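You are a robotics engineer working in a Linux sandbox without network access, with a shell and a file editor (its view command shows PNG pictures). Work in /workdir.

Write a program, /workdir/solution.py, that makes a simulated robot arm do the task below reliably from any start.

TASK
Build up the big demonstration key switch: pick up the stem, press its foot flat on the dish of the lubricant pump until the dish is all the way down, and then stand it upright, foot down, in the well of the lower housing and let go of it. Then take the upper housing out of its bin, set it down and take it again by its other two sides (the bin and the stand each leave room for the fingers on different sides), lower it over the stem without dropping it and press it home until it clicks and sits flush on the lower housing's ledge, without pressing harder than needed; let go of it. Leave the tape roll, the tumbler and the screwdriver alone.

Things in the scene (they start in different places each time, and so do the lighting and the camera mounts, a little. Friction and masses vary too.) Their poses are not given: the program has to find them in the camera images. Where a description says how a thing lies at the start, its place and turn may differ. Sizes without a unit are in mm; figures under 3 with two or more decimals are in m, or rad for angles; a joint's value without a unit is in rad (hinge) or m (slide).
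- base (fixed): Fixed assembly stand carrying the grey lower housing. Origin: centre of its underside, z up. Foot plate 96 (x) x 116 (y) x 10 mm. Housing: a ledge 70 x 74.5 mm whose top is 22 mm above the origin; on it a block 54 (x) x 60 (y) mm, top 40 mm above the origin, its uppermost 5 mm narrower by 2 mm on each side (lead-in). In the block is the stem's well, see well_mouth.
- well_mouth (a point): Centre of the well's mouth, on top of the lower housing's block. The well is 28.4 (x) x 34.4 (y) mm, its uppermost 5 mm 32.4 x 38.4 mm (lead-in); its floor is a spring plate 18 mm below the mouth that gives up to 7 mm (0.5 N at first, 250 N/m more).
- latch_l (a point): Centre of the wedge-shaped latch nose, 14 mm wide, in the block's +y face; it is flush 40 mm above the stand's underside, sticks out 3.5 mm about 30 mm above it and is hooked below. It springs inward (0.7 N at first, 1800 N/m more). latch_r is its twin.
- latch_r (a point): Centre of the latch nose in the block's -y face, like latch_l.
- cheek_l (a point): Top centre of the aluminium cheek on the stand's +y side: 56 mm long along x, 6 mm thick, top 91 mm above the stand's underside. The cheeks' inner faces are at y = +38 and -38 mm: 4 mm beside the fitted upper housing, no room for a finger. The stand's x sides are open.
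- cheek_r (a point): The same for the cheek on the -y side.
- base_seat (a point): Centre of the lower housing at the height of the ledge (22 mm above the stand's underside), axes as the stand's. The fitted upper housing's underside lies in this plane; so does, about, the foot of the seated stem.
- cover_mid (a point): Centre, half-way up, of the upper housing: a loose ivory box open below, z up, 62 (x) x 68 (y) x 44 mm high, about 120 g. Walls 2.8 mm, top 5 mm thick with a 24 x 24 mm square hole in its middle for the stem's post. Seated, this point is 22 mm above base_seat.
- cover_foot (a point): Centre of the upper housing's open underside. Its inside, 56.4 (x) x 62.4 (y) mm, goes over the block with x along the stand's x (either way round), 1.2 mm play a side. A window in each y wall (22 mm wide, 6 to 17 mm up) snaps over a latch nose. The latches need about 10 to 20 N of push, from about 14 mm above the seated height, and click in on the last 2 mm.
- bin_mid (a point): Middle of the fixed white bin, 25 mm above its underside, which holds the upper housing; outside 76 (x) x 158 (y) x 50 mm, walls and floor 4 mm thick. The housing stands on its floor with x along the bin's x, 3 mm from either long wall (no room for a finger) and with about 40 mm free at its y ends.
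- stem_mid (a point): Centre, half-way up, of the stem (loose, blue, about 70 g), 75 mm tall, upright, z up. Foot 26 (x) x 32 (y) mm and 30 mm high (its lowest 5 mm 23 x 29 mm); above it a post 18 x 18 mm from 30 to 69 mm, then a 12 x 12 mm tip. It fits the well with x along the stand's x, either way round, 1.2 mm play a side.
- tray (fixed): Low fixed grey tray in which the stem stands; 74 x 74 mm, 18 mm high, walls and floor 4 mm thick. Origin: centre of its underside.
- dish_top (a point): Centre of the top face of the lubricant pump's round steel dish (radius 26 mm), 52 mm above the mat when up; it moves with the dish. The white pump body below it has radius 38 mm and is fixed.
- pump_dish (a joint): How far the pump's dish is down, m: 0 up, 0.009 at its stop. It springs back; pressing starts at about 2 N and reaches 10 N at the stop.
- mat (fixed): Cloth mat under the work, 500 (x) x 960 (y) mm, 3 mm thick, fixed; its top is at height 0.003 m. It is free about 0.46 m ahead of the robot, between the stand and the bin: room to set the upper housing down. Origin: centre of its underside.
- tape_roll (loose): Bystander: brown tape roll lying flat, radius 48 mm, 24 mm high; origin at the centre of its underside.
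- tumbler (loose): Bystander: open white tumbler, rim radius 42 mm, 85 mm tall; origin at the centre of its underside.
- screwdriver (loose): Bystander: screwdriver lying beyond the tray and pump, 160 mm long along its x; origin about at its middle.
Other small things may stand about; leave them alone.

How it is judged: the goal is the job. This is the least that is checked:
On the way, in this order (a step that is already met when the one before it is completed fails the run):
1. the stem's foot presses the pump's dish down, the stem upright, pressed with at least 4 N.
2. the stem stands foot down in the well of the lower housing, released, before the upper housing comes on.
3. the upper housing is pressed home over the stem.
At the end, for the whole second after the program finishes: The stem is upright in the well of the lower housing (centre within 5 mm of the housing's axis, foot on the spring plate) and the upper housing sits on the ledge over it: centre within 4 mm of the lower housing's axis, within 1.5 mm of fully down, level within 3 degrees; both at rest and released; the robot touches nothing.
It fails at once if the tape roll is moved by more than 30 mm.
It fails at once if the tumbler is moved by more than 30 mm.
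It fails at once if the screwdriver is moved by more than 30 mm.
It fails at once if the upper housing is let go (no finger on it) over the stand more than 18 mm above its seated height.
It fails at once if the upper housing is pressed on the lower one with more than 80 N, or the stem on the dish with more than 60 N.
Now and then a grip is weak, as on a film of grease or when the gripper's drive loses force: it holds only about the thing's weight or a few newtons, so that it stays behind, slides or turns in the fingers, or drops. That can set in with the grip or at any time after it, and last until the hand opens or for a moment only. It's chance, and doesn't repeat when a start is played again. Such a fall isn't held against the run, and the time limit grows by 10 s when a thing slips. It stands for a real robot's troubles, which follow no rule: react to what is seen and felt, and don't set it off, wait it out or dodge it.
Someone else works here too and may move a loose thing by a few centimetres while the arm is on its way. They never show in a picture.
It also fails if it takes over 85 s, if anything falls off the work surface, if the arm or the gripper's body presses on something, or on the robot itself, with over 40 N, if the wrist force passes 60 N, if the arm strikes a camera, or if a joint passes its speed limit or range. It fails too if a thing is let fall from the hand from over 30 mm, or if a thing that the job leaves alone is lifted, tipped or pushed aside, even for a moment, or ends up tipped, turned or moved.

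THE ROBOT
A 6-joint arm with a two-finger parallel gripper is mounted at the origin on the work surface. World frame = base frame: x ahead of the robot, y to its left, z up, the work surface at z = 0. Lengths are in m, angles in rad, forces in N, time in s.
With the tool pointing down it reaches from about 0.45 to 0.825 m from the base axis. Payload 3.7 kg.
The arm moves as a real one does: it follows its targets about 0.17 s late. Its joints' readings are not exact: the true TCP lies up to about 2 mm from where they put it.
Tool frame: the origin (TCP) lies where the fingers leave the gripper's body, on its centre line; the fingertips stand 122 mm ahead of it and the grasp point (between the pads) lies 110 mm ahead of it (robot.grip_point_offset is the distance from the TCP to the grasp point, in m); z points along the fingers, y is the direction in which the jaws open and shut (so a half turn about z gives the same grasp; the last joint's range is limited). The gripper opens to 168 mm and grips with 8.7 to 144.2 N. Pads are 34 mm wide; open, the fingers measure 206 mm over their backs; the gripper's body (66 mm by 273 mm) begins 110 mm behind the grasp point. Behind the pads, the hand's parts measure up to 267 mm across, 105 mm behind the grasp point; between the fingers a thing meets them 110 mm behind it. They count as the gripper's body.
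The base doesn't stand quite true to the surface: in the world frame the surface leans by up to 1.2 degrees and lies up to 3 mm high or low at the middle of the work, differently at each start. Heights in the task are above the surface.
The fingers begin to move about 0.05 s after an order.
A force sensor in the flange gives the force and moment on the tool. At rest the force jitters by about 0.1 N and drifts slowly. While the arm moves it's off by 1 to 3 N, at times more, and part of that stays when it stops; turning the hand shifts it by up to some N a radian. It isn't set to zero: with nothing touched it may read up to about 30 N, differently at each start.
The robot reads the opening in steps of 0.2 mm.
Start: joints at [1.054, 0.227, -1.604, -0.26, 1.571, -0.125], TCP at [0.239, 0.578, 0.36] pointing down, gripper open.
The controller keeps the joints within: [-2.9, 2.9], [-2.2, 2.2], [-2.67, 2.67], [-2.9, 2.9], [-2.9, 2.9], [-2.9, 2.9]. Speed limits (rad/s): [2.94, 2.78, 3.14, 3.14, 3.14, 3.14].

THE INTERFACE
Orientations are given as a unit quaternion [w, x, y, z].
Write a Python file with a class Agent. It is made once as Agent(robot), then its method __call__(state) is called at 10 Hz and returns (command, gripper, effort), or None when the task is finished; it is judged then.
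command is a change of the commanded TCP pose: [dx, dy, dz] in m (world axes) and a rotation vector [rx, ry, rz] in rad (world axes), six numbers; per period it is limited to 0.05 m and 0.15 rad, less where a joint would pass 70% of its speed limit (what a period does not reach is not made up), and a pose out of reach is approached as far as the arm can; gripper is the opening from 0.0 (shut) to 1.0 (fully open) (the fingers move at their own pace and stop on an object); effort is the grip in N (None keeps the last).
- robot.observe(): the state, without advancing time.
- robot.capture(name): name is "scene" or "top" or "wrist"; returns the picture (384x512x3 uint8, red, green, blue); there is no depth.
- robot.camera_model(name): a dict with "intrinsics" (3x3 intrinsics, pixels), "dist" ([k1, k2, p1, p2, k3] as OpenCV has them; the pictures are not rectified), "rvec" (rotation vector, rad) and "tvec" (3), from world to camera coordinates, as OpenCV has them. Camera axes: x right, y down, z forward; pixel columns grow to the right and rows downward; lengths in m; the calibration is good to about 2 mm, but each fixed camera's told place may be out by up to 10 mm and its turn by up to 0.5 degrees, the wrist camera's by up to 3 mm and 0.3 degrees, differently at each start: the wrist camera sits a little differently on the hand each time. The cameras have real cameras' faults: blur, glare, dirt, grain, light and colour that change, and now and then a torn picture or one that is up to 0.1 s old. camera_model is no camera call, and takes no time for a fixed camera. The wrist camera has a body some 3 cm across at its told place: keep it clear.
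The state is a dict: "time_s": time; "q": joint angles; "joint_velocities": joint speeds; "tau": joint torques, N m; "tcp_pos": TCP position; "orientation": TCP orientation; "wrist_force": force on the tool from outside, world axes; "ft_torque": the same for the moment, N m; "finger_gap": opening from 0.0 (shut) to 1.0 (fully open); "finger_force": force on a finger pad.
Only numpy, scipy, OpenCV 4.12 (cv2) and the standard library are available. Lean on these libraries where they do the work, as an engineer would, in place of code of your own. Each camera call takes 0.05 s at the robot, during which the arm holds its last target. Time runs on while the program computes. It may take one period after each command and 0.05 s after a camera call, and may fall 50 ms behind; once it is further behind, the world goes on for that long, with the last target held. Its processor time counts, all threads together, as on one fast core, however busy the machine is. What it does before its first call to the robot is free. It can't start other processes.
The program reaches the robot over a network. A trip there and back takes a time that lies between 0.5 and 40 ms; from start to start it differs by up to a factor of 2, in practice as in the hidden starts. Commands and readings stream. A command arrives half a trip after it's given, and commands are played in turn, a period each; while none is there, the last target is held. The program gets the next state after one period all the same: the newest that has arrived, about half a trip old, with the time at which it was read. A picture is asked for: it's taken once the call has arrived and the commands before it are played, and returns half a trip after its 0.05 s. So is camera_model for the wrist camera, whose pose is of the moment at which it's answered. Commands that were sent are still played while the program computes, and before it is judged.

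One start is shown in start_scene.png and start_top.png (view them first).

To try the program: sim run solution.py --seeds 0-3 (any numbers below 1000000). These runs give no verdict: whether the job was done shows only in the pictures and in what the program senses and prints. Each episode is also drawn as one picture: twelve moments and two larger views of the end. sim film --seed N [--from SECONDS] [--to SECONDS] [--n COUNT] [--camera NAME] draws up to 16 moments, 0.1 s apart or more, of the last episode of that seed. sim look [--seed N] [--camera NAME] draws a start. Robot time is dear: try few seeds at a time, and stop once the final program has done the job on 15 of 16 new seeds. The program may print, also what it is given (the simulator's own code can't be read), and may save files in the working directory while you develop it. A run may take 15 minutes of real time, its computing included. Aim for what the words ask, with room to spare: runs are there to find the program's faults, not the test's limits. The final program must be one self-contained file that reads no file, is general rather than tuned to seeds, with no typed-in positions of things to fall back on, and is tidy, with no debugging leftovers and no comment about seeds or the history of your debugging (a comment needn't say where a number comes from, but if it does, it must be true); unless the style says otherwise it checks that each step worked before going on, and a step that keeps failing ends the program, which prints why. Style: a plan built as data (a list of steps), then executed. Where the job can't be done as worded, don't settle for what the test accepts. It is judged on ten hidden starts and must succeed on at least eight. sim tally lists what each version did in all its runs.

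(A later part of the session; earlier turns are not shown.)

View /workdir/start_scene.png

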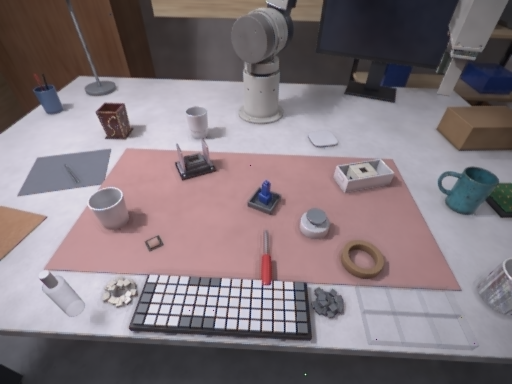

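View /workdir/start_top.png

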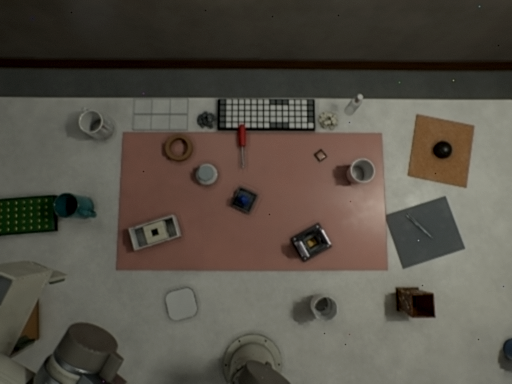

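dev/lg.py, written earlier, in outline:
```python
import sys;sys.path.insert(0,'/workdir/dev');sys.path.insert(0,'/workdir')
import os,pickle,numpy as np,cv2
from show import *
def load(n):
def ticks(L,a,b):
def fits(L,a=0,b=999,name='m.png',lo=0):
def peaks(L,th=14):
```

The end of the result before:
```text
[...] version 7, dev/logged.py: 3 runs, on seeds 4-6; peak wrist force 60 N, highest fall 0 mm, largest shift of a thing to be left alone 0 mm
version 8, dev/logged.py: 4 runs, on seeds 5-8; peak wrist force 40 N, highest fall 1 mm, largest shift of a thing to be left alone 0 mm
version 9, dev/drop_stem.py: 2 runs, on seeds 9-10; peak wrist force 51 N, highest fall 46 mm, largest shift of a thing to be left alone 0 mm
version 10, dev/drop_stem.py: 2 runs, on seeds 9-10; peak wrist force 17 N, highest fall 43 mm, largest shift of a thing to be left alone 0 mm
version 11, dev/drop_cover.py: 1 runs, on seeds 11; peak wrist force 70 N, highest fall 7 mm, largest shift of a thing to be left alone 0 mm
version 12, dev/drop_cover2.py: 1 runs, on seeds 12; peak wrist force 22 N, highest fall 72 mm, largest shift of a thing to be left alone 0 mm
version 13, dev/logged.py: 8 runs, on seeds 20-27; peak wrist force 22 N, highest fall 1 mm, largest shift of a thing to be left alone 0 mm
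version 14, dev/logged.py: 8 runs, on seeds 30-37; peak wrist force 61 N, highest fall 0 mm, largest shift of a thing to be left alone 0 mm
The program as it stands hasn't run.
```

```bash
cd /workdir && sed -n 325,585p dev/control.py
```

```bash
cd /workdir && python3 -c "
import sys;sys.path.insert(0,'dev');from lg import *; L=load('534253'); print(L['steps']);
t=[s[0] for s in L['steps'] if s[1].startswith('press it')][0]
for st,g,z,o in L['ticks']:
    if t-5<=st['time_s']<=t+4: print('%.2f'%st['time_s'],'%.2f %.2f'%(g[2]*1e3,st['tcp_pos'][2]*1e3),st['wrist_force']-z)
fl(L,0,999)
"; ls -t data/run_* | head -20
```

```text
        return view

    def match(self, model, view, pose, reach, yaws, cell=2 * MM):
        """Best place of the model's plan view near a pose, and its score."""
        grid = Grid(pose.pos[:2], (reach + model.radius + 10 * MM,) * 2, cell)
        floor = pose.pos[2]
        scores, yaw = plan_view_scores(model, view, grid, floor, pose.yaw + np.radians(yaws))
        return best_place(grid, floor, np.where(apart(grid.points(0), pose.pos) < reach, scores, -1), yaw)

    # ---- steps: measuring the fixed things

    def survey(self):
        yield from self.arm.wait(1)
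        top, scene, wrist = self.arm.look("top"), self.arm.look("scene", 1), self.arm.look(frames=1)
        self.camera_offset = wrist.tool.inv().apply(wrist.eye)
        for model, (pose, score) in survey_things(top, scene).items():
            require(score > 0.35 or model is TUMBLER, f"the {model.name} is not to be seen")
            self.at[model] = pose
        self.room = clutter_distance(top)
        self.at[STEM] = upright(self.at[TRAY].pos + FLOOR * UP, 0.0)
        self.at[COVER] = self.at[BIN].shifted(FLOOR * UP)
        self.arm.opening = STEM_GRIP.width + 2 * STEM_GRIP.margin

    def measure_stand(self):
        pose = self.handy(self.at[STAND], self.x_turn())
        views = [(yield from self.look_down_on(pose.pos, pose.yaw + self.x_turn()))]
        pose, _ = self.match(STAND, views[0], pose, 0.03, np.arange(-16, 17, 4))
        pose, _ = fit(STAND, pose, views, (10, 10, 3, 0.5, 0.5, 10))
        views.append((yield from self.look_down_on(pose.pos, pose.yaw + self.x_turn(), back=0.15)))
        pose, quality = fit(STAND, self.surface.pose(pose.pos, pose.yaw), views, (10, 10, 4, 0.6, 0.6, 10))
        require(quality > GOOD_FIT, "the stand does not look as it should")
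        self.at[STAND] = pose
        self.surface.add_height(pose.pos)
        self.surface.add_normal(pose.rot[:, 2])
        self.occluders.append((pose, STAND_SCREENS))

    def measure_pump(self):
        pose = self.surface.pose(self.at[PUMP].pos, 0.0)
        view = yield from self.look_down_on(pose.pos, self.x_turn())
        pose, score = self.match(PUMP, view, pose, 0.03, [0], cell=MM)
        require(score > 0.6, "the pump does not look as it should")
        self.at[PUMP] = pose

    # ---- steps: finding and taking a part

    def find(self, grip):
        """Look at a part from above, and again until the hand is turned as it will take it."""
        part, hand_turn = grip.part, self.hand_turn(grip)
        self.arm.opening = grip.width + 2 * grip.margin
        for _ in range(4):
            before = self.at[part]
            if before.tilt > 0.5:
                before = upright(before.apply(part.height / 2 * UP), self.arm.goal.yaw - hand_turn)
            before = self.handy(before, hand_turn)
            view = yield from self.look_down_on(before.pos, before.yaw + hand_turn)
            pose, quality = (self.spot_stem if part is STEM else self.spot_cover)(view, before)
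            self.at[part] = pose = self.handy(pose, hand_turn)
            self.from_above = view
            lined_up = pose.tilt > 0.5 or abs(wrap(pose.yaw - before.yaw)) < np.radians(8)
            if lined_up and apart(pose.apply(part.height / 2 * UP), before.pos) < 0.04:
                break
        require(quality > GOOD_FIT, f"the {part.name} is not found")

    def standing_guesses(self, part, view, pose):
        """The pose moved along the line of sight onto each support that there may be."""
        pixel = view.project(pose.apply(part.level * UP))
        bases = [self.surface.pose(pose.pos, pose.yaw, lift) for lift in self.supports(part, pose.pos)]
        return [Pose(base.rot, view.at_height(pixel, base.pos[2] + part.level) - part.level * UP)
                for base in bases]

    def spot_stem(self, view, near):
        patch = blue_patch(view, near.pos, 30 * MM)
        require(patch is not None, "the stem is not to be seen")
        middle = patch.mean(0)
        axis = np.linalg.svd(patch - middle, full_matrices=False)[2][0]
        pose, _ = self.match(STEM, view, upright(middle - STEM.level * UP, 0), 0.012, np.arange(-90, 90, 10))
        result = best_fit(STEM, self.standing_guesses(STEM, view, pose), [view], (8, 8, 1, 0.3, 0.3, 10))
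        if np.ptp(patch @ axis) > 52 * MM:
            lying = best_fit(STEM, self.lying_guesses(view, middle, axis), [view], (4, 4, 5, 6, 6, 3))
            result = max(result, lying, key=lambda candidate: candidate[1])
        return result

    def lying_guesses(self, view, middle, axis):
        """A fallen stem on either side of its foot, flat or propped up, pointing either way."""
        floor = self.surface.pose(middle, 0, self.supports(STEM, middle)[0]).pos[2]
        guesses = []
        for heading, (roll, half), rise in product((0, np.pi), ((0, 13), (np.pi / 2, 16)), (0, 0.3)):
            rot = turn((bearing(axis) + heading) * UP) @ turn((0, np.pi / 2 - rise, 0)) @ turn(roll * UP)
            centre = view.at_height(view.project(middle), floor + half * MM + 32 * MM * np.sin(rise))
            guesses.append(Pose(rot, centre).nudged(-32 * MM * UP))
        return guesses

    def spot_cover(self, view, near):
        """Search close by and, failing that, all round."""
        for reach, yaws, cell in ((0.06, np.arange(-20, 21, 5), 2 * MM), (0.2, np.arange(-90, 90, 10), 3 * MM)):
            pose, score = self.match(COVER, view, near, reach, yaws, cell)
            guesses = [guess.nudged(rotvec=angle * UP) for guess in self.standing_guesses(COVER, view, pose)
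                       for angle in (0, np.pi / 2)]
            pose, quality = best_fit(COVER, guesses, [view], (8, 8, 2, 0.4, 0.4, 10))
            if score > 0.45 and quality > 0.6:
                break
        self.at[COVER] = pose
        _, upturned = best_fit(UPTURNED_COVER, [pose, pose.nudged(rotvec=np.pi / 2 * UP)], [view],
                               (3, 3, 2, 0.4, 0.4, 5))
        require(upturned < quality + 0.05, "the upper housing lies upside down")
        if self.cover_in_bin():
            self.at[BIN], _ = self.match(BIN, view, self.at[BIN], 0.02, [-4, 0, 4])
        return pose, quality

    def take(self, grip):
        """Check the part from just above it, and close the fingers on it."""
        arm, part, hand_turn = self.arm, grip.part, self.hand_turn(grip)
        pose = self.at[part]
        require(pose.tilt < 0.5, f"the {part.name} has fallen over")
        margin = grip.margin
        if grip is BIN_GRIP:
            room = 41 * MM - abs(self.at[BIN].inv().apply(pose.pos)[1])
            margin = np.clip((room - FINGER_THICKNESS) / 2, 3 * MM, margin)
        arm.opening = grip.width + 2 * margin

        def hand(tips):
            level = self.surface.levelled(pose, part.level)
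            return self.hand_at(level, hand_turn, tips).nudged((0, -self.jaw_middle(), 0))

        yield from self.travel(hand(part.height + 12 * MM))
        yield from arm.settle()
        view = self.look()
        guesses = self.standing_guesses(part, self.from_above, pose)
        pose, quality = best_fit(part, guesses, [self.from_above, view], (5, 5, 3, 0.4, 0.4, 10))
        now, recent = fit(part, pose, [view], (5, 5, 0.1, 0.1, 0.1, 5))
        require(min(quality, recent) > GOOD_FIT and apart(now.pos, pose.pos) < 2.5 * MM,
                f"the {part.name} is not where it was seen")
        self.at[part] = self.taken_from = pose
        if not self.over_stand(pose.pos):
            self.surface.add_height(pose.pos - self.supports(part, pose.pos)[0] * UP)

        yield from arm.move(hand(part.height + 6 * MM))
        depth, crowded = self.finger_depth(grip, hand(grip.tips))
        for tips, speed in ((part.height - 8 * MM, 0.022), (depth, 0.06)):
            if (yield from arm.advance(hand(tips), 0.01 if crowded else speed, 6)):
                yield from arm.back_off(10 * MM)
                raise StepFailed(f"a finger has met something beside the {part.name}")
        yield from arm.settle()
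        self.in_hand = arm.tool.inv() @ self.surface.levelled(pose, part.level)
        yield from self.close_on(grip)

    def finger_depth(self, grip, hand):
        """Height on the part for the fingertips, and whether a finger may meet a fixed thing beside it."""
        reach = self.arm.opening / 2 + FINGER_THICKNESS
        tips = hand.apply([(x, y, FINGERTIP) for x in (-0.017, 0.017) for y in (-reach, reach)])
        part = self.at[grip.part].pos
        beside = [model for model, half in ((TRAY, (37, 37)), (PUMP, (38, 38)), (BIN, (38, 79)), (STAND, (48, 58)))
                  if not self.within(model, part, *half) and tips[0, 2] < self.at[model].pos[2] + model.height + 5 * MM
                  and any(self.within(model, tip, half[0] + 8, half[1] + 8) for tip in tips)]
        return max(grip.tips, 23 * MM * (TRAY in beside)), bool(set(beside) - {TRAY})

    def close_on(self, grip):
        arm = self.arm
        yield from arm.set_fingers(0.0, grip.effort)
        self.held = grip
        require(abs(arm.gap - grip.width) < grip.doubt, f"the fingers have not closed on the {grip.part.name}")
        arm.held_width = arm.gap
        yield from arm.wait(1)

    def jaw_middle(self):
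        places, weights = np.transpose(self.jaw_bias[-2:] or [(0.0, 1.0)])
        return np.average(places, weights=weights)

    def see_in_hand(self, guesses, sigma):
        """Pose of the held part in the tool frame, as the wrist camera sees it."""
        view = self.look(frames=2)
        model = HELD_COVER if self.held.part is COVER else STEM
        pose, quality = best_fit(model, [view.tool @ guess for guess in guesses], [view], sigma)
        return view.tool.inv() @ pose, quality

    def check_grip(self, tolerance):
        """The part must lie in the hand as it was taken. It shows where the middle of the jaws is."""
        yield from self.arm.settle()
        for _ in range(2):
            seen, quality = self.see_in_hand([self.in_hand], (3, 3, 0.3, 0.3, 0.3, 1))
            if quality > 0.3 and abs(seen.pos[0] - self.in_hand.pos[0]) < tolerance:
                self.jaw_bias.append((seen.pos[1], quality ** 4))
                self.in_hand.pos[1] = self.jaw_middle()
                return
        raise StepFailed(f"the {self.held.part.name} has shifted in the fingers")

    def lift(self, height):
        """Lift gently at first, in case the part catches on something."""
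        arm = self.arm
        start = arm.goal
        if (yield from arm.advance(start.shifted(8 * MM * UP), 0.03, 20)):
            yield from arm.move(start)
            raise StepFailed(f"the {self.held.part.name} is stuck")
        yield from arm.move(start.shifted(height * self.surface.normal), 0.15)

    # ---- steps: putting a part down

    def let_go(self):
        self.at[self.held.part] = self.held_pose()
        self.held = None
        yield from self.arm.set_fingers(self.arm.gap + 16 * MM)

    def set_down(self, place, doubt=5 * MM):
        """Lower the held part until it is felt to stand; its height is known to within `doubt`."""
        arm = self.arm
        yield from self.travel(self.hand_for(place).shifted((doubt + MM) * UP))
        arm.effort = LIGHT_GRIP
        yield from arm.settle()
        on_dish = self.within(PUMP, place.pos, 24, 24)
        speed = 0.012 if on_dish or doubt > 10 * MM else 0.006
        touched = yield from arm.advance(self.hand_for(place).shifted(-(doubt + 3 * MM) * UP), speed, 3.5)
        yield from arm.back_off(3 * MM if on_dish else 0.6 * MM)
        yield from arm.wait(3 if on_dish else 1)
        yield from self.let_go()
        return touched

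    def make_safe(self):
        """After a failed step: stop, and put down what is still in the hand at the nearest safe place."""
        arm = self.arm
        arm.held_width = None
        yield from arm.brake()
        if self.held is None:
            return
        yield from arm.wait(2)
        yield from arm.await_fingers()
        part, here = self.held.part, self.held_pose()
        if arm.gap < 8 * MM:
            self.at[part] = self.surface.pose(here.pos, self.taken_from.yaw)
            self.held = None
            return
        if apart(here.pos, self.taken_from.pos) < 8 * MM and here.pos[2] < self.taken_from.pos[2] + 5 * MM:
            yield from self.let_go()
            return
        if self.taken_from.tilt > 0.5:
            yield from self.set_down(self.taken_from, 12 * MM)
            return
        guesses = [self.in_hand.shifted(slide * MM * UP) for slide in (0, -14, -7, 7, 14, 22, 32)]
        seen, quality = self.see_in_hand(guesses, (1.5, 1.5, 3, 3, 3, 1))
        self.in_hand = seen if quality > 0.55 else self.in_hand.shifted(10 * MM * UP)
        if self.over_stand(here.pos) and self.height_on_stand(self.held_pose()) < BLOCK_TOP - MM:
            yield from self.let_go()
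            return
        places = [self.surface.pose(self.free_place(here.pos, part.radius + 25 * MM), here.yaw)]
        if not self.over_stand(self.taken_from.pos):
            places.append(self.taken_from)
        if part is STEM:
            places.append(self.on_dish())
        yield from self.set_down(min(places, key=lambda place: apart(place.pos, here.pos)),
                                 7 * MM if quality > 0.55 else 20 * MM)

    def bring_over_stand(self, height):
        """From here on, the safest way with a weakening grip is on down, not back."""
        yield from self.travel(self.hand_for(self.on_stand(height)))
        self.arm.heed_weak_grip = False
        yield from self.check_grip(2.5 * MM)

    def insert(self, stages, deep_enough, toward_contact):
        """Lower the held part along the stand's axis; where it is blocked, shift it and try again.

        stages: (height to reach, speed, force limit, sudden rise of force that means a block).
        The wrist's moment tells on which side the part is caught.
```

```text
[(0.0, 'survey the table'), (0.5167, 'measure the stand'), (5.275, 'measure the pump'), (6.9, 'find the stem'), (10.675, 'take the stem'), (15.275, 'press the dish'), (20.1667, 'stand the stem in the well'), (27.2583, 'check the stem'), (28.4333, 'find the upper housing in the bin'), (31.2083, 'take it out of the bin'), (35.5417, 'set it down'), (40.7333, 'find it again'), (43.5083, 'take it by its other sides'), (47.0333, 'lower it over the stem'), (55.525, 'press it home'), (56.5917, 'find it again'), (58.3583, 'take it by its other sides'), (62.0917, 'lower it over the stem'), (62.4917, 'press it home'), (64.0917, 'find it again'), (65.8583, 'take it by its other sides'), (69.7, 'lower it over the stem'), (70.2, 'press it home'), (72.7, 'find it again'), (74.475, 'take it by its other sides'), (78.2167, 'lower it over the stem')]
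50.52 229.91 234.05 [ 0.46 -0.84 -0.17]
50.62 228.71 232.75 [ 0.7  -0.83  0.23]
50.73 228.51 231.57 [ 0.1  -1.    0.06]
50.83 223.51 230.38 [ 0.42 -1.    0.55]
50.92 218.51 229.35 [-0.52 -0.55  0.07]
51.02 213.51 228.07 [-0.59 -0.57  1.61]
51.12 208.51 223.92 [ 0.35 -0.45  1.83]
51.23 203.51 218.27 [ 1.04 -0.73  0.36]
51.33 202.52 212.99 [ 0.67 -1.58  0.21]
51.42 200.52 208.20 [ 0.32 -0.96  0.04]
51.52 198.52 204.18 [-0.23 -1.12 -0.93]
51.62 196.52 202.48 [ 0.06 -0.99  0.51]
51.73 194.52 201.27 [ 0.32 -0.52  1.17]
51.83 192.52 199.32 [ 0.46 -0.27  1.08]
51.92 191.52 197.06 [ 0.76 -1.12  0.08]
52.02 190.72 194.90 [ 0.41 -0.41 -0.16]
52.12 189.92 193.07 [ 0.37 -0.16 -0.39]
52.23 189.12 191.98 [ 0.93 -0.43  0.29]
52.33 188.32 191.30 [ 1.18 -0.45  0.21]
52.42 187.52 190.57 [ 1.21 -0.76  0.61]
52.52 186.72 189.71 [ 1.2  -0.81  0.24]
52.62 185.92 188.84 [ 0.62 -0.58  0.83]
52.73 185.12 188.01 [ 0.68 -0.77  0.64]
52.83 184.32 187.20 [ 0.6  -1.03  0.69]
52.92 183.52 186.40 [ 0.32 -0.81  1.05]
53.02 182.72 185.59 [ 0.44 -0.86  0.83]
53.12 181.92 184.79 [ 0.47 -0.47  0.96]
53.23 181.52 183.98 [ 0.06 -0.77  0.72]
53.33 180.92 183.20 [ 0.54 -0.    1.63]
53.42 180.32 182.51 [0.28 0.75 1.82]
53.52 179.72 182.06 [0.18 0.43 2.99]
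53.62 179.12 181.62 [0.32 0.23 4.04]
53.73 178.52 181.08 [0.45 0.   4.57]
53.83 177.92 180.48 [0.52 0.69 5.05]
53.92 177.32 179.89 [0.62 0.68 5.6 ]
54.02 176.72 179.31 [1.09 0.45 6.38]
54.12 176.12 178.74 [0.78 0.78 6.72]
54.23 175.52 178.19 [0.26 0.85 8.06]
54.33 174.92 177.66 [0.47 0.85 8.88]
54.42 174.32 177.13 [0.33 0.38 9.16]
54.52 173.72 176.48 [2.51 0.92 5.12]
54.62 173.12 175.74 [3.11 0.12 1.76]
54.73 172.52 174.94 [ 1.36 -1.32  5.51]
54.83 171.92 174.30 [ 1.45 -0.89  5.51]
54.92 171.32 173.66 [ 1.25 -0.7   5.43]
55.02 170.72 173.01 [ 0.61 -0.78  5.96]
55.12 170.12 172.36 [ 0.43 -1.44  5.6 ]
55.23 169.52 171.73 [ 0.22 -1.08  5.82]
55.33 168.92 171.11 [ 0.   -0.44  5.93]
55.42 168.52 170.28 [ 2.64 -3.42  1.48]
55.52 168.32 169.37 [ 2.77 -0.13  3.85]
55.62 169.18 169.18 [-5.99  3.17 16.06]
55.73 169.18 169.13 [-7.15  3.21 19.01]
55.83 169.18 169.11 [-8.03  3.47 20.74]
55.92 169.18 169.11 [-8.1   3.68 20.68]
56.02 169.18 169.12 [-7.14  3.   20.08]
56.39 169.18 169.07 [ 1.41 -0.82  2.46]
56.49 169.18 168.88 [ 0.47 -0.38  1.77]
56.59 175.99 168.82 [ 0.41 -0.53  1.73]
56.69 192.23 168.99 [ 0.86 -0.49  1.74]
56.79 211.61 170.24 [ 1.06 -0.92  0.57]
56.89 227.85 177.88 [ 0.3  -0.36 -0.23]
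56.99 234.66 193.68 [-0.69 -1.62  0.46]
57.09 234.82 212.87 [0.29 0.25 2.97]
57.19 235.19 228.60 [ 1.07 -2.29  2.61]
57.29 235.68 235.47 [ 0.52 -2.91  3.47]
57.39 236.17 235.48 [-0.98 -2.47  2.06]
57.49 236.54 234.15 [ 0.35 -0.37  0.56]
57.59 236.69 234.71 [0.64 0.51 2.26]
57.69 236.69 235.82 [0.66 1.29 0.77]
57.79 236.69 236.69 [0.66 2.74 1.26]
57.89 236.69 237.20 [-0.39  1.25  1.24]
57.99 236.69 237.00 [-0.1  -0.01  1.31]
58.09 236.54 236.70 [0. 0. 0.]
58.55 236.17 237.18 [0.31 0.02 0.2 ]
58.65 235.68 237.11 [-0.46  1.28  0.39]
58.75 235.19 237.28 [-0.75  1.55  1.43]
58.85 234.82 236.97 [ 0.58  0.72 -0.25]
58.95 234.67 235.92 [-0.18 -0.58  1.26]
59.05 226.84 234.98 [ 0.98 -2.17  0.62]
59.15 212.31 234.29 [-0.12 -3.22  0.76]
59.25 204.49 232.89 [-0.74 -0.88  0.81]
59.35 204.49 226.50 [-0.34  0.1   2.61]
59.45 204.49 214.33 [0.36 0.06 0.96]
stand [3] 4.1 (10, 10, 3, 0.5, 0.5, 10) [-0.91  0.04 -0.24] [ 517.1  -188.13    2.76] yaw 11.6 q 0.77
stand [3, 4] 5.3 (10, 10, 4, 0.6, 0.6, 10) [ 0.26 -0.66  0.96] [ 517.49 -188.73    3.96] yaw 11.6 q 0.83
stem [6] 8.8 (8, 8, 1, 0.3, 0.3, 10) [-0.78 -0.45  0.03] [588.26 160.94   3.69] yaw 51.1 q 1.00
stem [7] 10.7 (8, 8, 1, 0.3, 0.3, 10) [ 0.06 -0.29  0.02] [588.95 161.55   3.68] yaw 51.1 q 1.00
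stem [7, 8] 12.1 (5, 5, 3, 0.4, 0.4, 10) [ 0.18 -0.58 -1.48] [589.52 161.7    2.18] yaw 50.1 q 0.93
stem [8] 12.1 (5, 5, 0.1, 0.1, 0.1, 5) [ 0.33 -0.38  0.  ] [590.02 161.71   2.18] yaw 50.0 q 0.79
stem [9] 17.1 (3, 3, 0.3, 0.3, 0.3, 1) [ 0.18 -0.19 -0.01] [ 676.23 -160.13   68.17] yaw 0.1 q 0.94
stem [10] 22.0 (3, 3, 0.3, 0.3, 0.3, 1) [-0.16 -0.28 -0.01] [ 516.96 -186.08  108.48] yaw 11.5 q 0.96
stem [11] 28.4 (0.7, 0.7, 4, 0.5, 0.5, 3) [ 0.01 -0.04 -0.27] [ 517.53 -188.17   25.69] yaw 12.4 q 0.91
stem [11] 28.4 (0.7, 0.7, 4, 0.5, 0.5, 3) [-0.14 -0.52 -7.45] [ 517.48 -188.63   28.51] yaw 12.4 q 0.87
stem [11] 28.4 (0.7, 0.7, 4, 0.5, 0.5, 3) [-0.55 -0.36 -4.95] [ 517.05 -188.39   39.01] yaw 12.6 q 0.60
upper [12] 31.2 (8, 8, 2, 0.4, 0.4, 10) [-0.49 -1.28 -0.86] [465.35 360.78  -1.31] yaw -0.2 q 0.85
upper [12] 31.2 (8, 8, 2, 0.4, 0.4, 10) [-3.63  0.32  0.13] [465.52 358.44  -0.29] yaw 89.9 q 0.66
upper [12] 31.2 (3, 3, 2, 0.4, 0.4, 5) [-0.26  0.32 -0.39] [465.09 361.09  -1.7 ] yaw -0.2 q 0.48
upper [12] 31.2 (3, 3, 2, 0.4, 0.4, 5) [-2.27  0.24  1.51] [465.1  358.53   0.23] yaw 89.9 q 0.38
upper [12, 13] 32.7 (5, 5, 3, 0.4, 0.4, 10) [ 0.04 -0.64 -2.28] [465.41 360.78  -2.72] yaw -0.4 q 0.86
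upper [13] 32.7 (5, 5, 0.1, 0.1, 0.1, 5) [-0.01  0.08 -0.  ] [465.4  360.87  -2.73] yaw -0.6 q 0.88
upper [14] 38.0 (3, 3, 0.3, 0.3, 0.3, 1) [-0.39  0.12 -0.01] [472.09   0.05  36.89] yaw 0.2 q 0.91
upper [15] 43.5 (8, 8, 2, 0.4, 0.4, 10) [-0.25  0.49 -0.02] [470.    -1.62   0.55] yaw -0.1 q 0.90
upper [15] 43.5 (8, 8, 2, 0.4, 0.4, 10) [ 0.37  0.28 -0.26] [469.98  -1.74   0.31] yaw 96.9 q 0.35
upper [15] 43.5 (3, 3, 2, 0.4, 0.4, 5) [-0.18  0.22  0.52] [469.82  -1.39   1.06] yaw -0.2 q 0.54
upper [15] 43.5 (3, 3, 2, 0.4, 0.4, 5) [1.43 3.58 0.61] [466.43  -0.18   1.13] yaw 90.5 q 0.20
upper [15, 16] 44.8 (5, 5, 3, 0.4, 0.4, 10) [ 0.34 -0.9   0.19] [470.26  -1.73   0.77] yaw 0.2 q 0.94
upper [16] 44.8 (5, 5, 0.1, 0.1, 0.1, 5) [ 0.18 -0.07 -0.  ] [470.44  -1.79   0.77] yaw 0.1 q 0.98
upper [17] 49.6 (3, 3, 0.3, 0.3, 0.3, 1) [-0.28 -1.45 -0.04] [ 517.35 -187.33  113.53] yaw 11.5 q 1.00
upper [18] 56.2 (1.5, 1.5, 3, 3, 3, 1) [-0.14 -0.12 -0.61] [ 517.26 -188.2    29.96] yaw 11.2 q 1.00
upper [18] 56.2 (1.5, 1.5, 3, 3, 3, 1) [ 0.33 -1.48 -2.41] [ 517.97 -189.19   42.18] yaw 11.5 q 0.83
upper [18] 56.2 (1.5, 1.5, 3, 3, 3, 1) [-0.36 -0.4  -3.52] [ 517.09 -188.43   34.06] yaw 11.1 q 0.95
upper [18] 56.2 (1.5, 1.5, 3, 3, 3, 1) [0.08 0.01 1.83] [ 517.45 -188.13   25.4 ] yaw 11.3 q 1.00
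upper [18] 56.2 (1.5, 1.5, 3, 3, 3, 1) [0.08 0.01 3.19] [ 517.46 -188.24   19.76] yaw 11.7 q 0.74
upper [18] 56.2 (1.5, 1.5, 3, 3, 3, 1) [-0.29 -0.    0.91] [ 517.12 -188.53    9.49] yaw 11.4 q 0.53
upper [18] 56.2 (1.5, 1.5, 3, 3, 3, 1) [-0.86 -0.99 -0.89] [ 516.78 -189.85   -2.29] yaw 11.4 q 0.51
upper [19] 58.4 (8, 8, 2, 0.4, 0.4, 10) [ 0.09 -0.55 -4.18] [ 517.48 -188.88   90.94] yaw 11.3 q 0.53
upper [19] 58.4 (8, 8, 2, 0.4, 0.4, 10) [ 0.69  4.52 -0.47] [ 512.71 -188.49   94.63] yaw 101.4 q 0.44
upper [19] 58.4 (8, 8, 2, 0.4, 0.4, 10) [ 0.45  1.56 -3.47] [ 517.41 -186.68   52.61] yaw 12.6 q 0.49
upper [19] 58.4 (8, 8, 2, 0.4, 0.4, 10) [ 0.96 -0.12  0.45] [ 517.2  -187.26   56.54] yaw 101.5 q 0.73
upper [19] 58.4 (8, 8, 2, 0.4, 0.4, 10) [-0.22  0.59 -1.55] [ 516.94 -187.7    37.54] yaw 11.4 q 0.87
upper [19] 58.4 (8, 8, 2, 0.4, 0.4, 10) [-1.92  3.59 -0.7 ] [ 514.12 -190.8    38.44] yaw 101.5 q 0.58
upper [19] 58.4 (8, 8, 2, 0.4, 0.4, 10) [-0.26  0.19  0.41] [ 516.96 -188.05   26.51] yaw 11.5 q 0.95
upper [19] 58.4 (8, 8, 2, 0.4, 0.4, 10) [-5.18  0.18 -2.75] [ 518.09 -193.36   23.45] yaw 101.4 q 0.62
upper [19] 58.4 (3, 3, 2, 0.4, 0.4, 5) [-0.02  0.04  0.46] [ 516.94 -188.01   26.97] yaw 11.4 q 0.49
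upper [19] 58.4 (3, 3, 2, 0.4, 0.4, 5) [-5.17 -0.03 -2.65] [ 518.03 -193.16   23.96] yaw 101.6 q 0.35
upper [19, 20] 60.0 (5, 5, 3, 0.4, 0.4, 10) [  0.24   1.46 -11.76] [ 516.98 -186.31   83.31] yaw 11.6 q 0.45
upper [19, 20] 60.0 (5, 5, 3, 0.4, 0.4, 10) [-0.13  0.2  -8.96] [ 516.8  -187.38   47.14] yaw 11.3 q 0.55
upper [19, 20] 60.0 (5, 5, 3, 0.4, 0.4, 10) [-0.17 -0.57 -4.49] [ 516.88 -187.98   34.62] yaw 11.4 q 0.85
upper [19, 20] 60.0 (5, 5, 3, 0.4, 0.4, 10) [-0.14 -0.62  5.89] [ 516.88 -187.77   32.  ] yaw 11.5 q 0.86
upper [20] 60.0 (5, 5, 0.1, 0.1, 0.1, 5) [-0.14  0.   -0.  ] [ 516.74 -187.8    32.  ] yaw 11.8 q 0.78
upper [21] 65.9 (8, 8, 2, 0.4, 0.4, 10) [-0.18 -0.5  -4.1 ] [ 517.5  -188.86   91.01] yaw 11.4 q 0.53
upper [21] 65.9 (8, 8, 2, 0.4, 0.4, 10) [ 0.74  4.79 -0.59] [ 512.73 -188.5    94.51] yaw 101.4 q 0.49
upper [21] 65.9 (8, 8, 2, 0.4, 0.4, 10) [-0.26  0.76 -0.31] [ 517.18 -187.51   55.78] yaw 3.0 q 0.43
upper [21] 65.9 (8, 8, 2, 0.4, 0.4, 10) [0.8  0.19 0.35] [ 517.24 -187.45   56.44] yaw 101.6 q 0.69
upper [21] 65.9 (8, 8, 2, 0.4, 0.4, 10) [-0.81  0.41 -1.7 ] [ 516.73 -187.96   37.4 ] yaw 11.6 q 0.90
upper [21] 65.9 (8, 8, 2, 0.4, 0.4, 10) [-1.77 -2.99 -0.09] [ 520.88 -189.31   39.04] yaw 101.6 q 0.58
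upper [21] 65.9 (8, 8, 2, 0.4, 0.4, 10) [-0.9   0.07  0.34] [ 516.72 -188.25   26.44] yaw 11.6 q 0.94
upper [21] 65.9 (8, 8, 2, 0.4, 0.4, 10) [-5.28  0.87 -2.78] [ 517.82 -193.54   23.42] yaw 101.8 q 0.66
upper [21] 65.9 (3, 3, 2, 0.4, 0.4, 5) [-0.03 -0.04  0.45] [ 516.7  -188.28   26.89] yaw 11.6 q 0.49
upper [21] 65.9 (3, 3, 2, 0.4, 0.4, 5) [-3.67  0.02 -2.72] [ 517.44 -191.9    23.79] yaw 101.8 q 0.28
upper [21, 22] 67.5 (5, 5, 3, 0.4, 0.4, 10) [ 0.44 -1.09 -7.73] [ 517.53 -188.85   87.4 ] yaw 11.4 q 0.40
upper [21, 22] 67.5 (5, 5, 3, 0.4, 0.4, 10) [-0.18  0.19 -8.79] [ 516.54 -187.57   47.31] yaw 11.5 q 0.53
upper [21, 22] 67.5 (5, 5, 3, 0.4, 0.4, 10) [-0.18 -0.56 -4.02] [ 516.64 -188.15   35.09] yaw 11.5 q 0.81
upper [21, 22] 67.5 (5, 5, 3, 0.4, 0.4, 10) [-0.14 -0.63  6.06] [ 516.63 -187.97   32.17] yaw 11.6 q 0.81
upper [22] 67.5 (5, 5, 0.1, 0.1, 0.1, 5) [-0.29  0.42 -0.  ] [ 516.27 -187.79   35.08] yaw 11.1 q 0.79
upper [23] 74.5 (8, 8, 2, 0.4, 0.4, 10) [-0.2   1.74 -4.22] [ 516.51 -185.81   90.84] yaw 11.5 q 0.56
upper [23] 74.5 (8, 8, 2, 0.4, 0.4, 10) [-0.07  4.77 -0.66] [ 512.38 -188.44   94.44] yaw 101.5 q 0.47
upper [23] 74.5 (8, 8, 2, 0.4, 0.4, 10) [ 1.46  2.45 -0.73] [ 518.15 -184.78   55.31] yaw 12.1 q 0.50
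upper [23] 74.5 (8, 8, 2, 0.4, 0.4, 10) [0.35 0.25 0.32] [ 516.9  -187.15   56.4 ] yaw 101.6 q 0.72
upper [23] 74.5 (8, 8, 2, 0.4, 0.4, 10) [-0.66 -0.08 -1.52] [ 516.65 -187.71   37.57] yaw 11.7 q 0.92
upper [23] 74.5 (8, 8, 2, 0.4, 0.4, 10) [-2.15 -3.08 -0.21] [ 520.73 -188.97   38.91] yaw 101.7 q 0.59
upper [23] 74.5 (8, 8, 2, 0.4, 0.4, 10) [-0.74 -0.46  0.37] [ 516.7  -188.09   26.47] yaw 11.7 q 0.96
upper [23] 74.5 (8, 8, 2, 0.4, 0.4, 10) [-5.71  0.71 -2.72] [ 517.79 -193.27   23.47] yaw 101.9 q 0.67
upper [23] 74.5 (3, 3, 2, 0.4, 0.4, 5) [-0.02 -0.06  0.4 ] [ 516.69 -188.14   26.87] yaw 11.7 q 0.50
upper [23] 74.5 (3, 3, 2, 0.4, 0.4, 5) [-5.13  0.01 -2.71] [ 517.73 -193.16   23.85] yaw 101.9 q 0.37
upper [23, 24] 76.2 (5, 5, 3, 0.4, 0.4, 10) [ 0.31  1.38 -7.31] [ 516.56 -185.96   87.77] yaw 11.5 q 0.41
upper [23, 24] 76.2 (5, 5, 3, 0.4, 0.4, 10) [-0.11  0.11 -9.3 ] [ 516.47 -187.35   46.8 ] yaw 11.4 q 0.57
upper [23, 24] 76.2 (5, 5, 3, 0.4, 0.4, 10) [-0.2  -0.58 -4.95] [ 516.55 -187.97   34.16] yaw 11.5 q 0.86
upper [23, 24] 76.2 (5, 5, 3, 0.4, 0.4, 10) [-0.17 -0.38  5.75] [ 516.54 -187.58   31.86] yaw 11.7 q 0.85
upper [24] 76.2 (5, 5, 0.1, 0.1, 0.1, 5) [-0.22  0.36 -0.  ] [ 516.26 -187.66   34.15] yaw 11.2 q 0.79
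data/run_15598534253.pkl
data/run_15598165377.pkl
data/run_15594963771.pkl
data/run_15597101418.pkl
data/run_15548606121.pkl
data/run_15548611817.pkl
data/run_15548752233.pkl
data/run_15548641029.pkl
data/run_15396019359.pkl
data/run_15395526431.pkl
data/run_15408002916.pkl
data/run_15399063635.pkl
data/run_15345548293.pkl
data/run_15345607042.pkl
data/run_15345632751.pkl
data/run_15345664603.pkl
data/run_15234180575.pkl
data/run_15191749718.pkl
data/run_15129196990.pkl
data/run_15129213184.pkl
```

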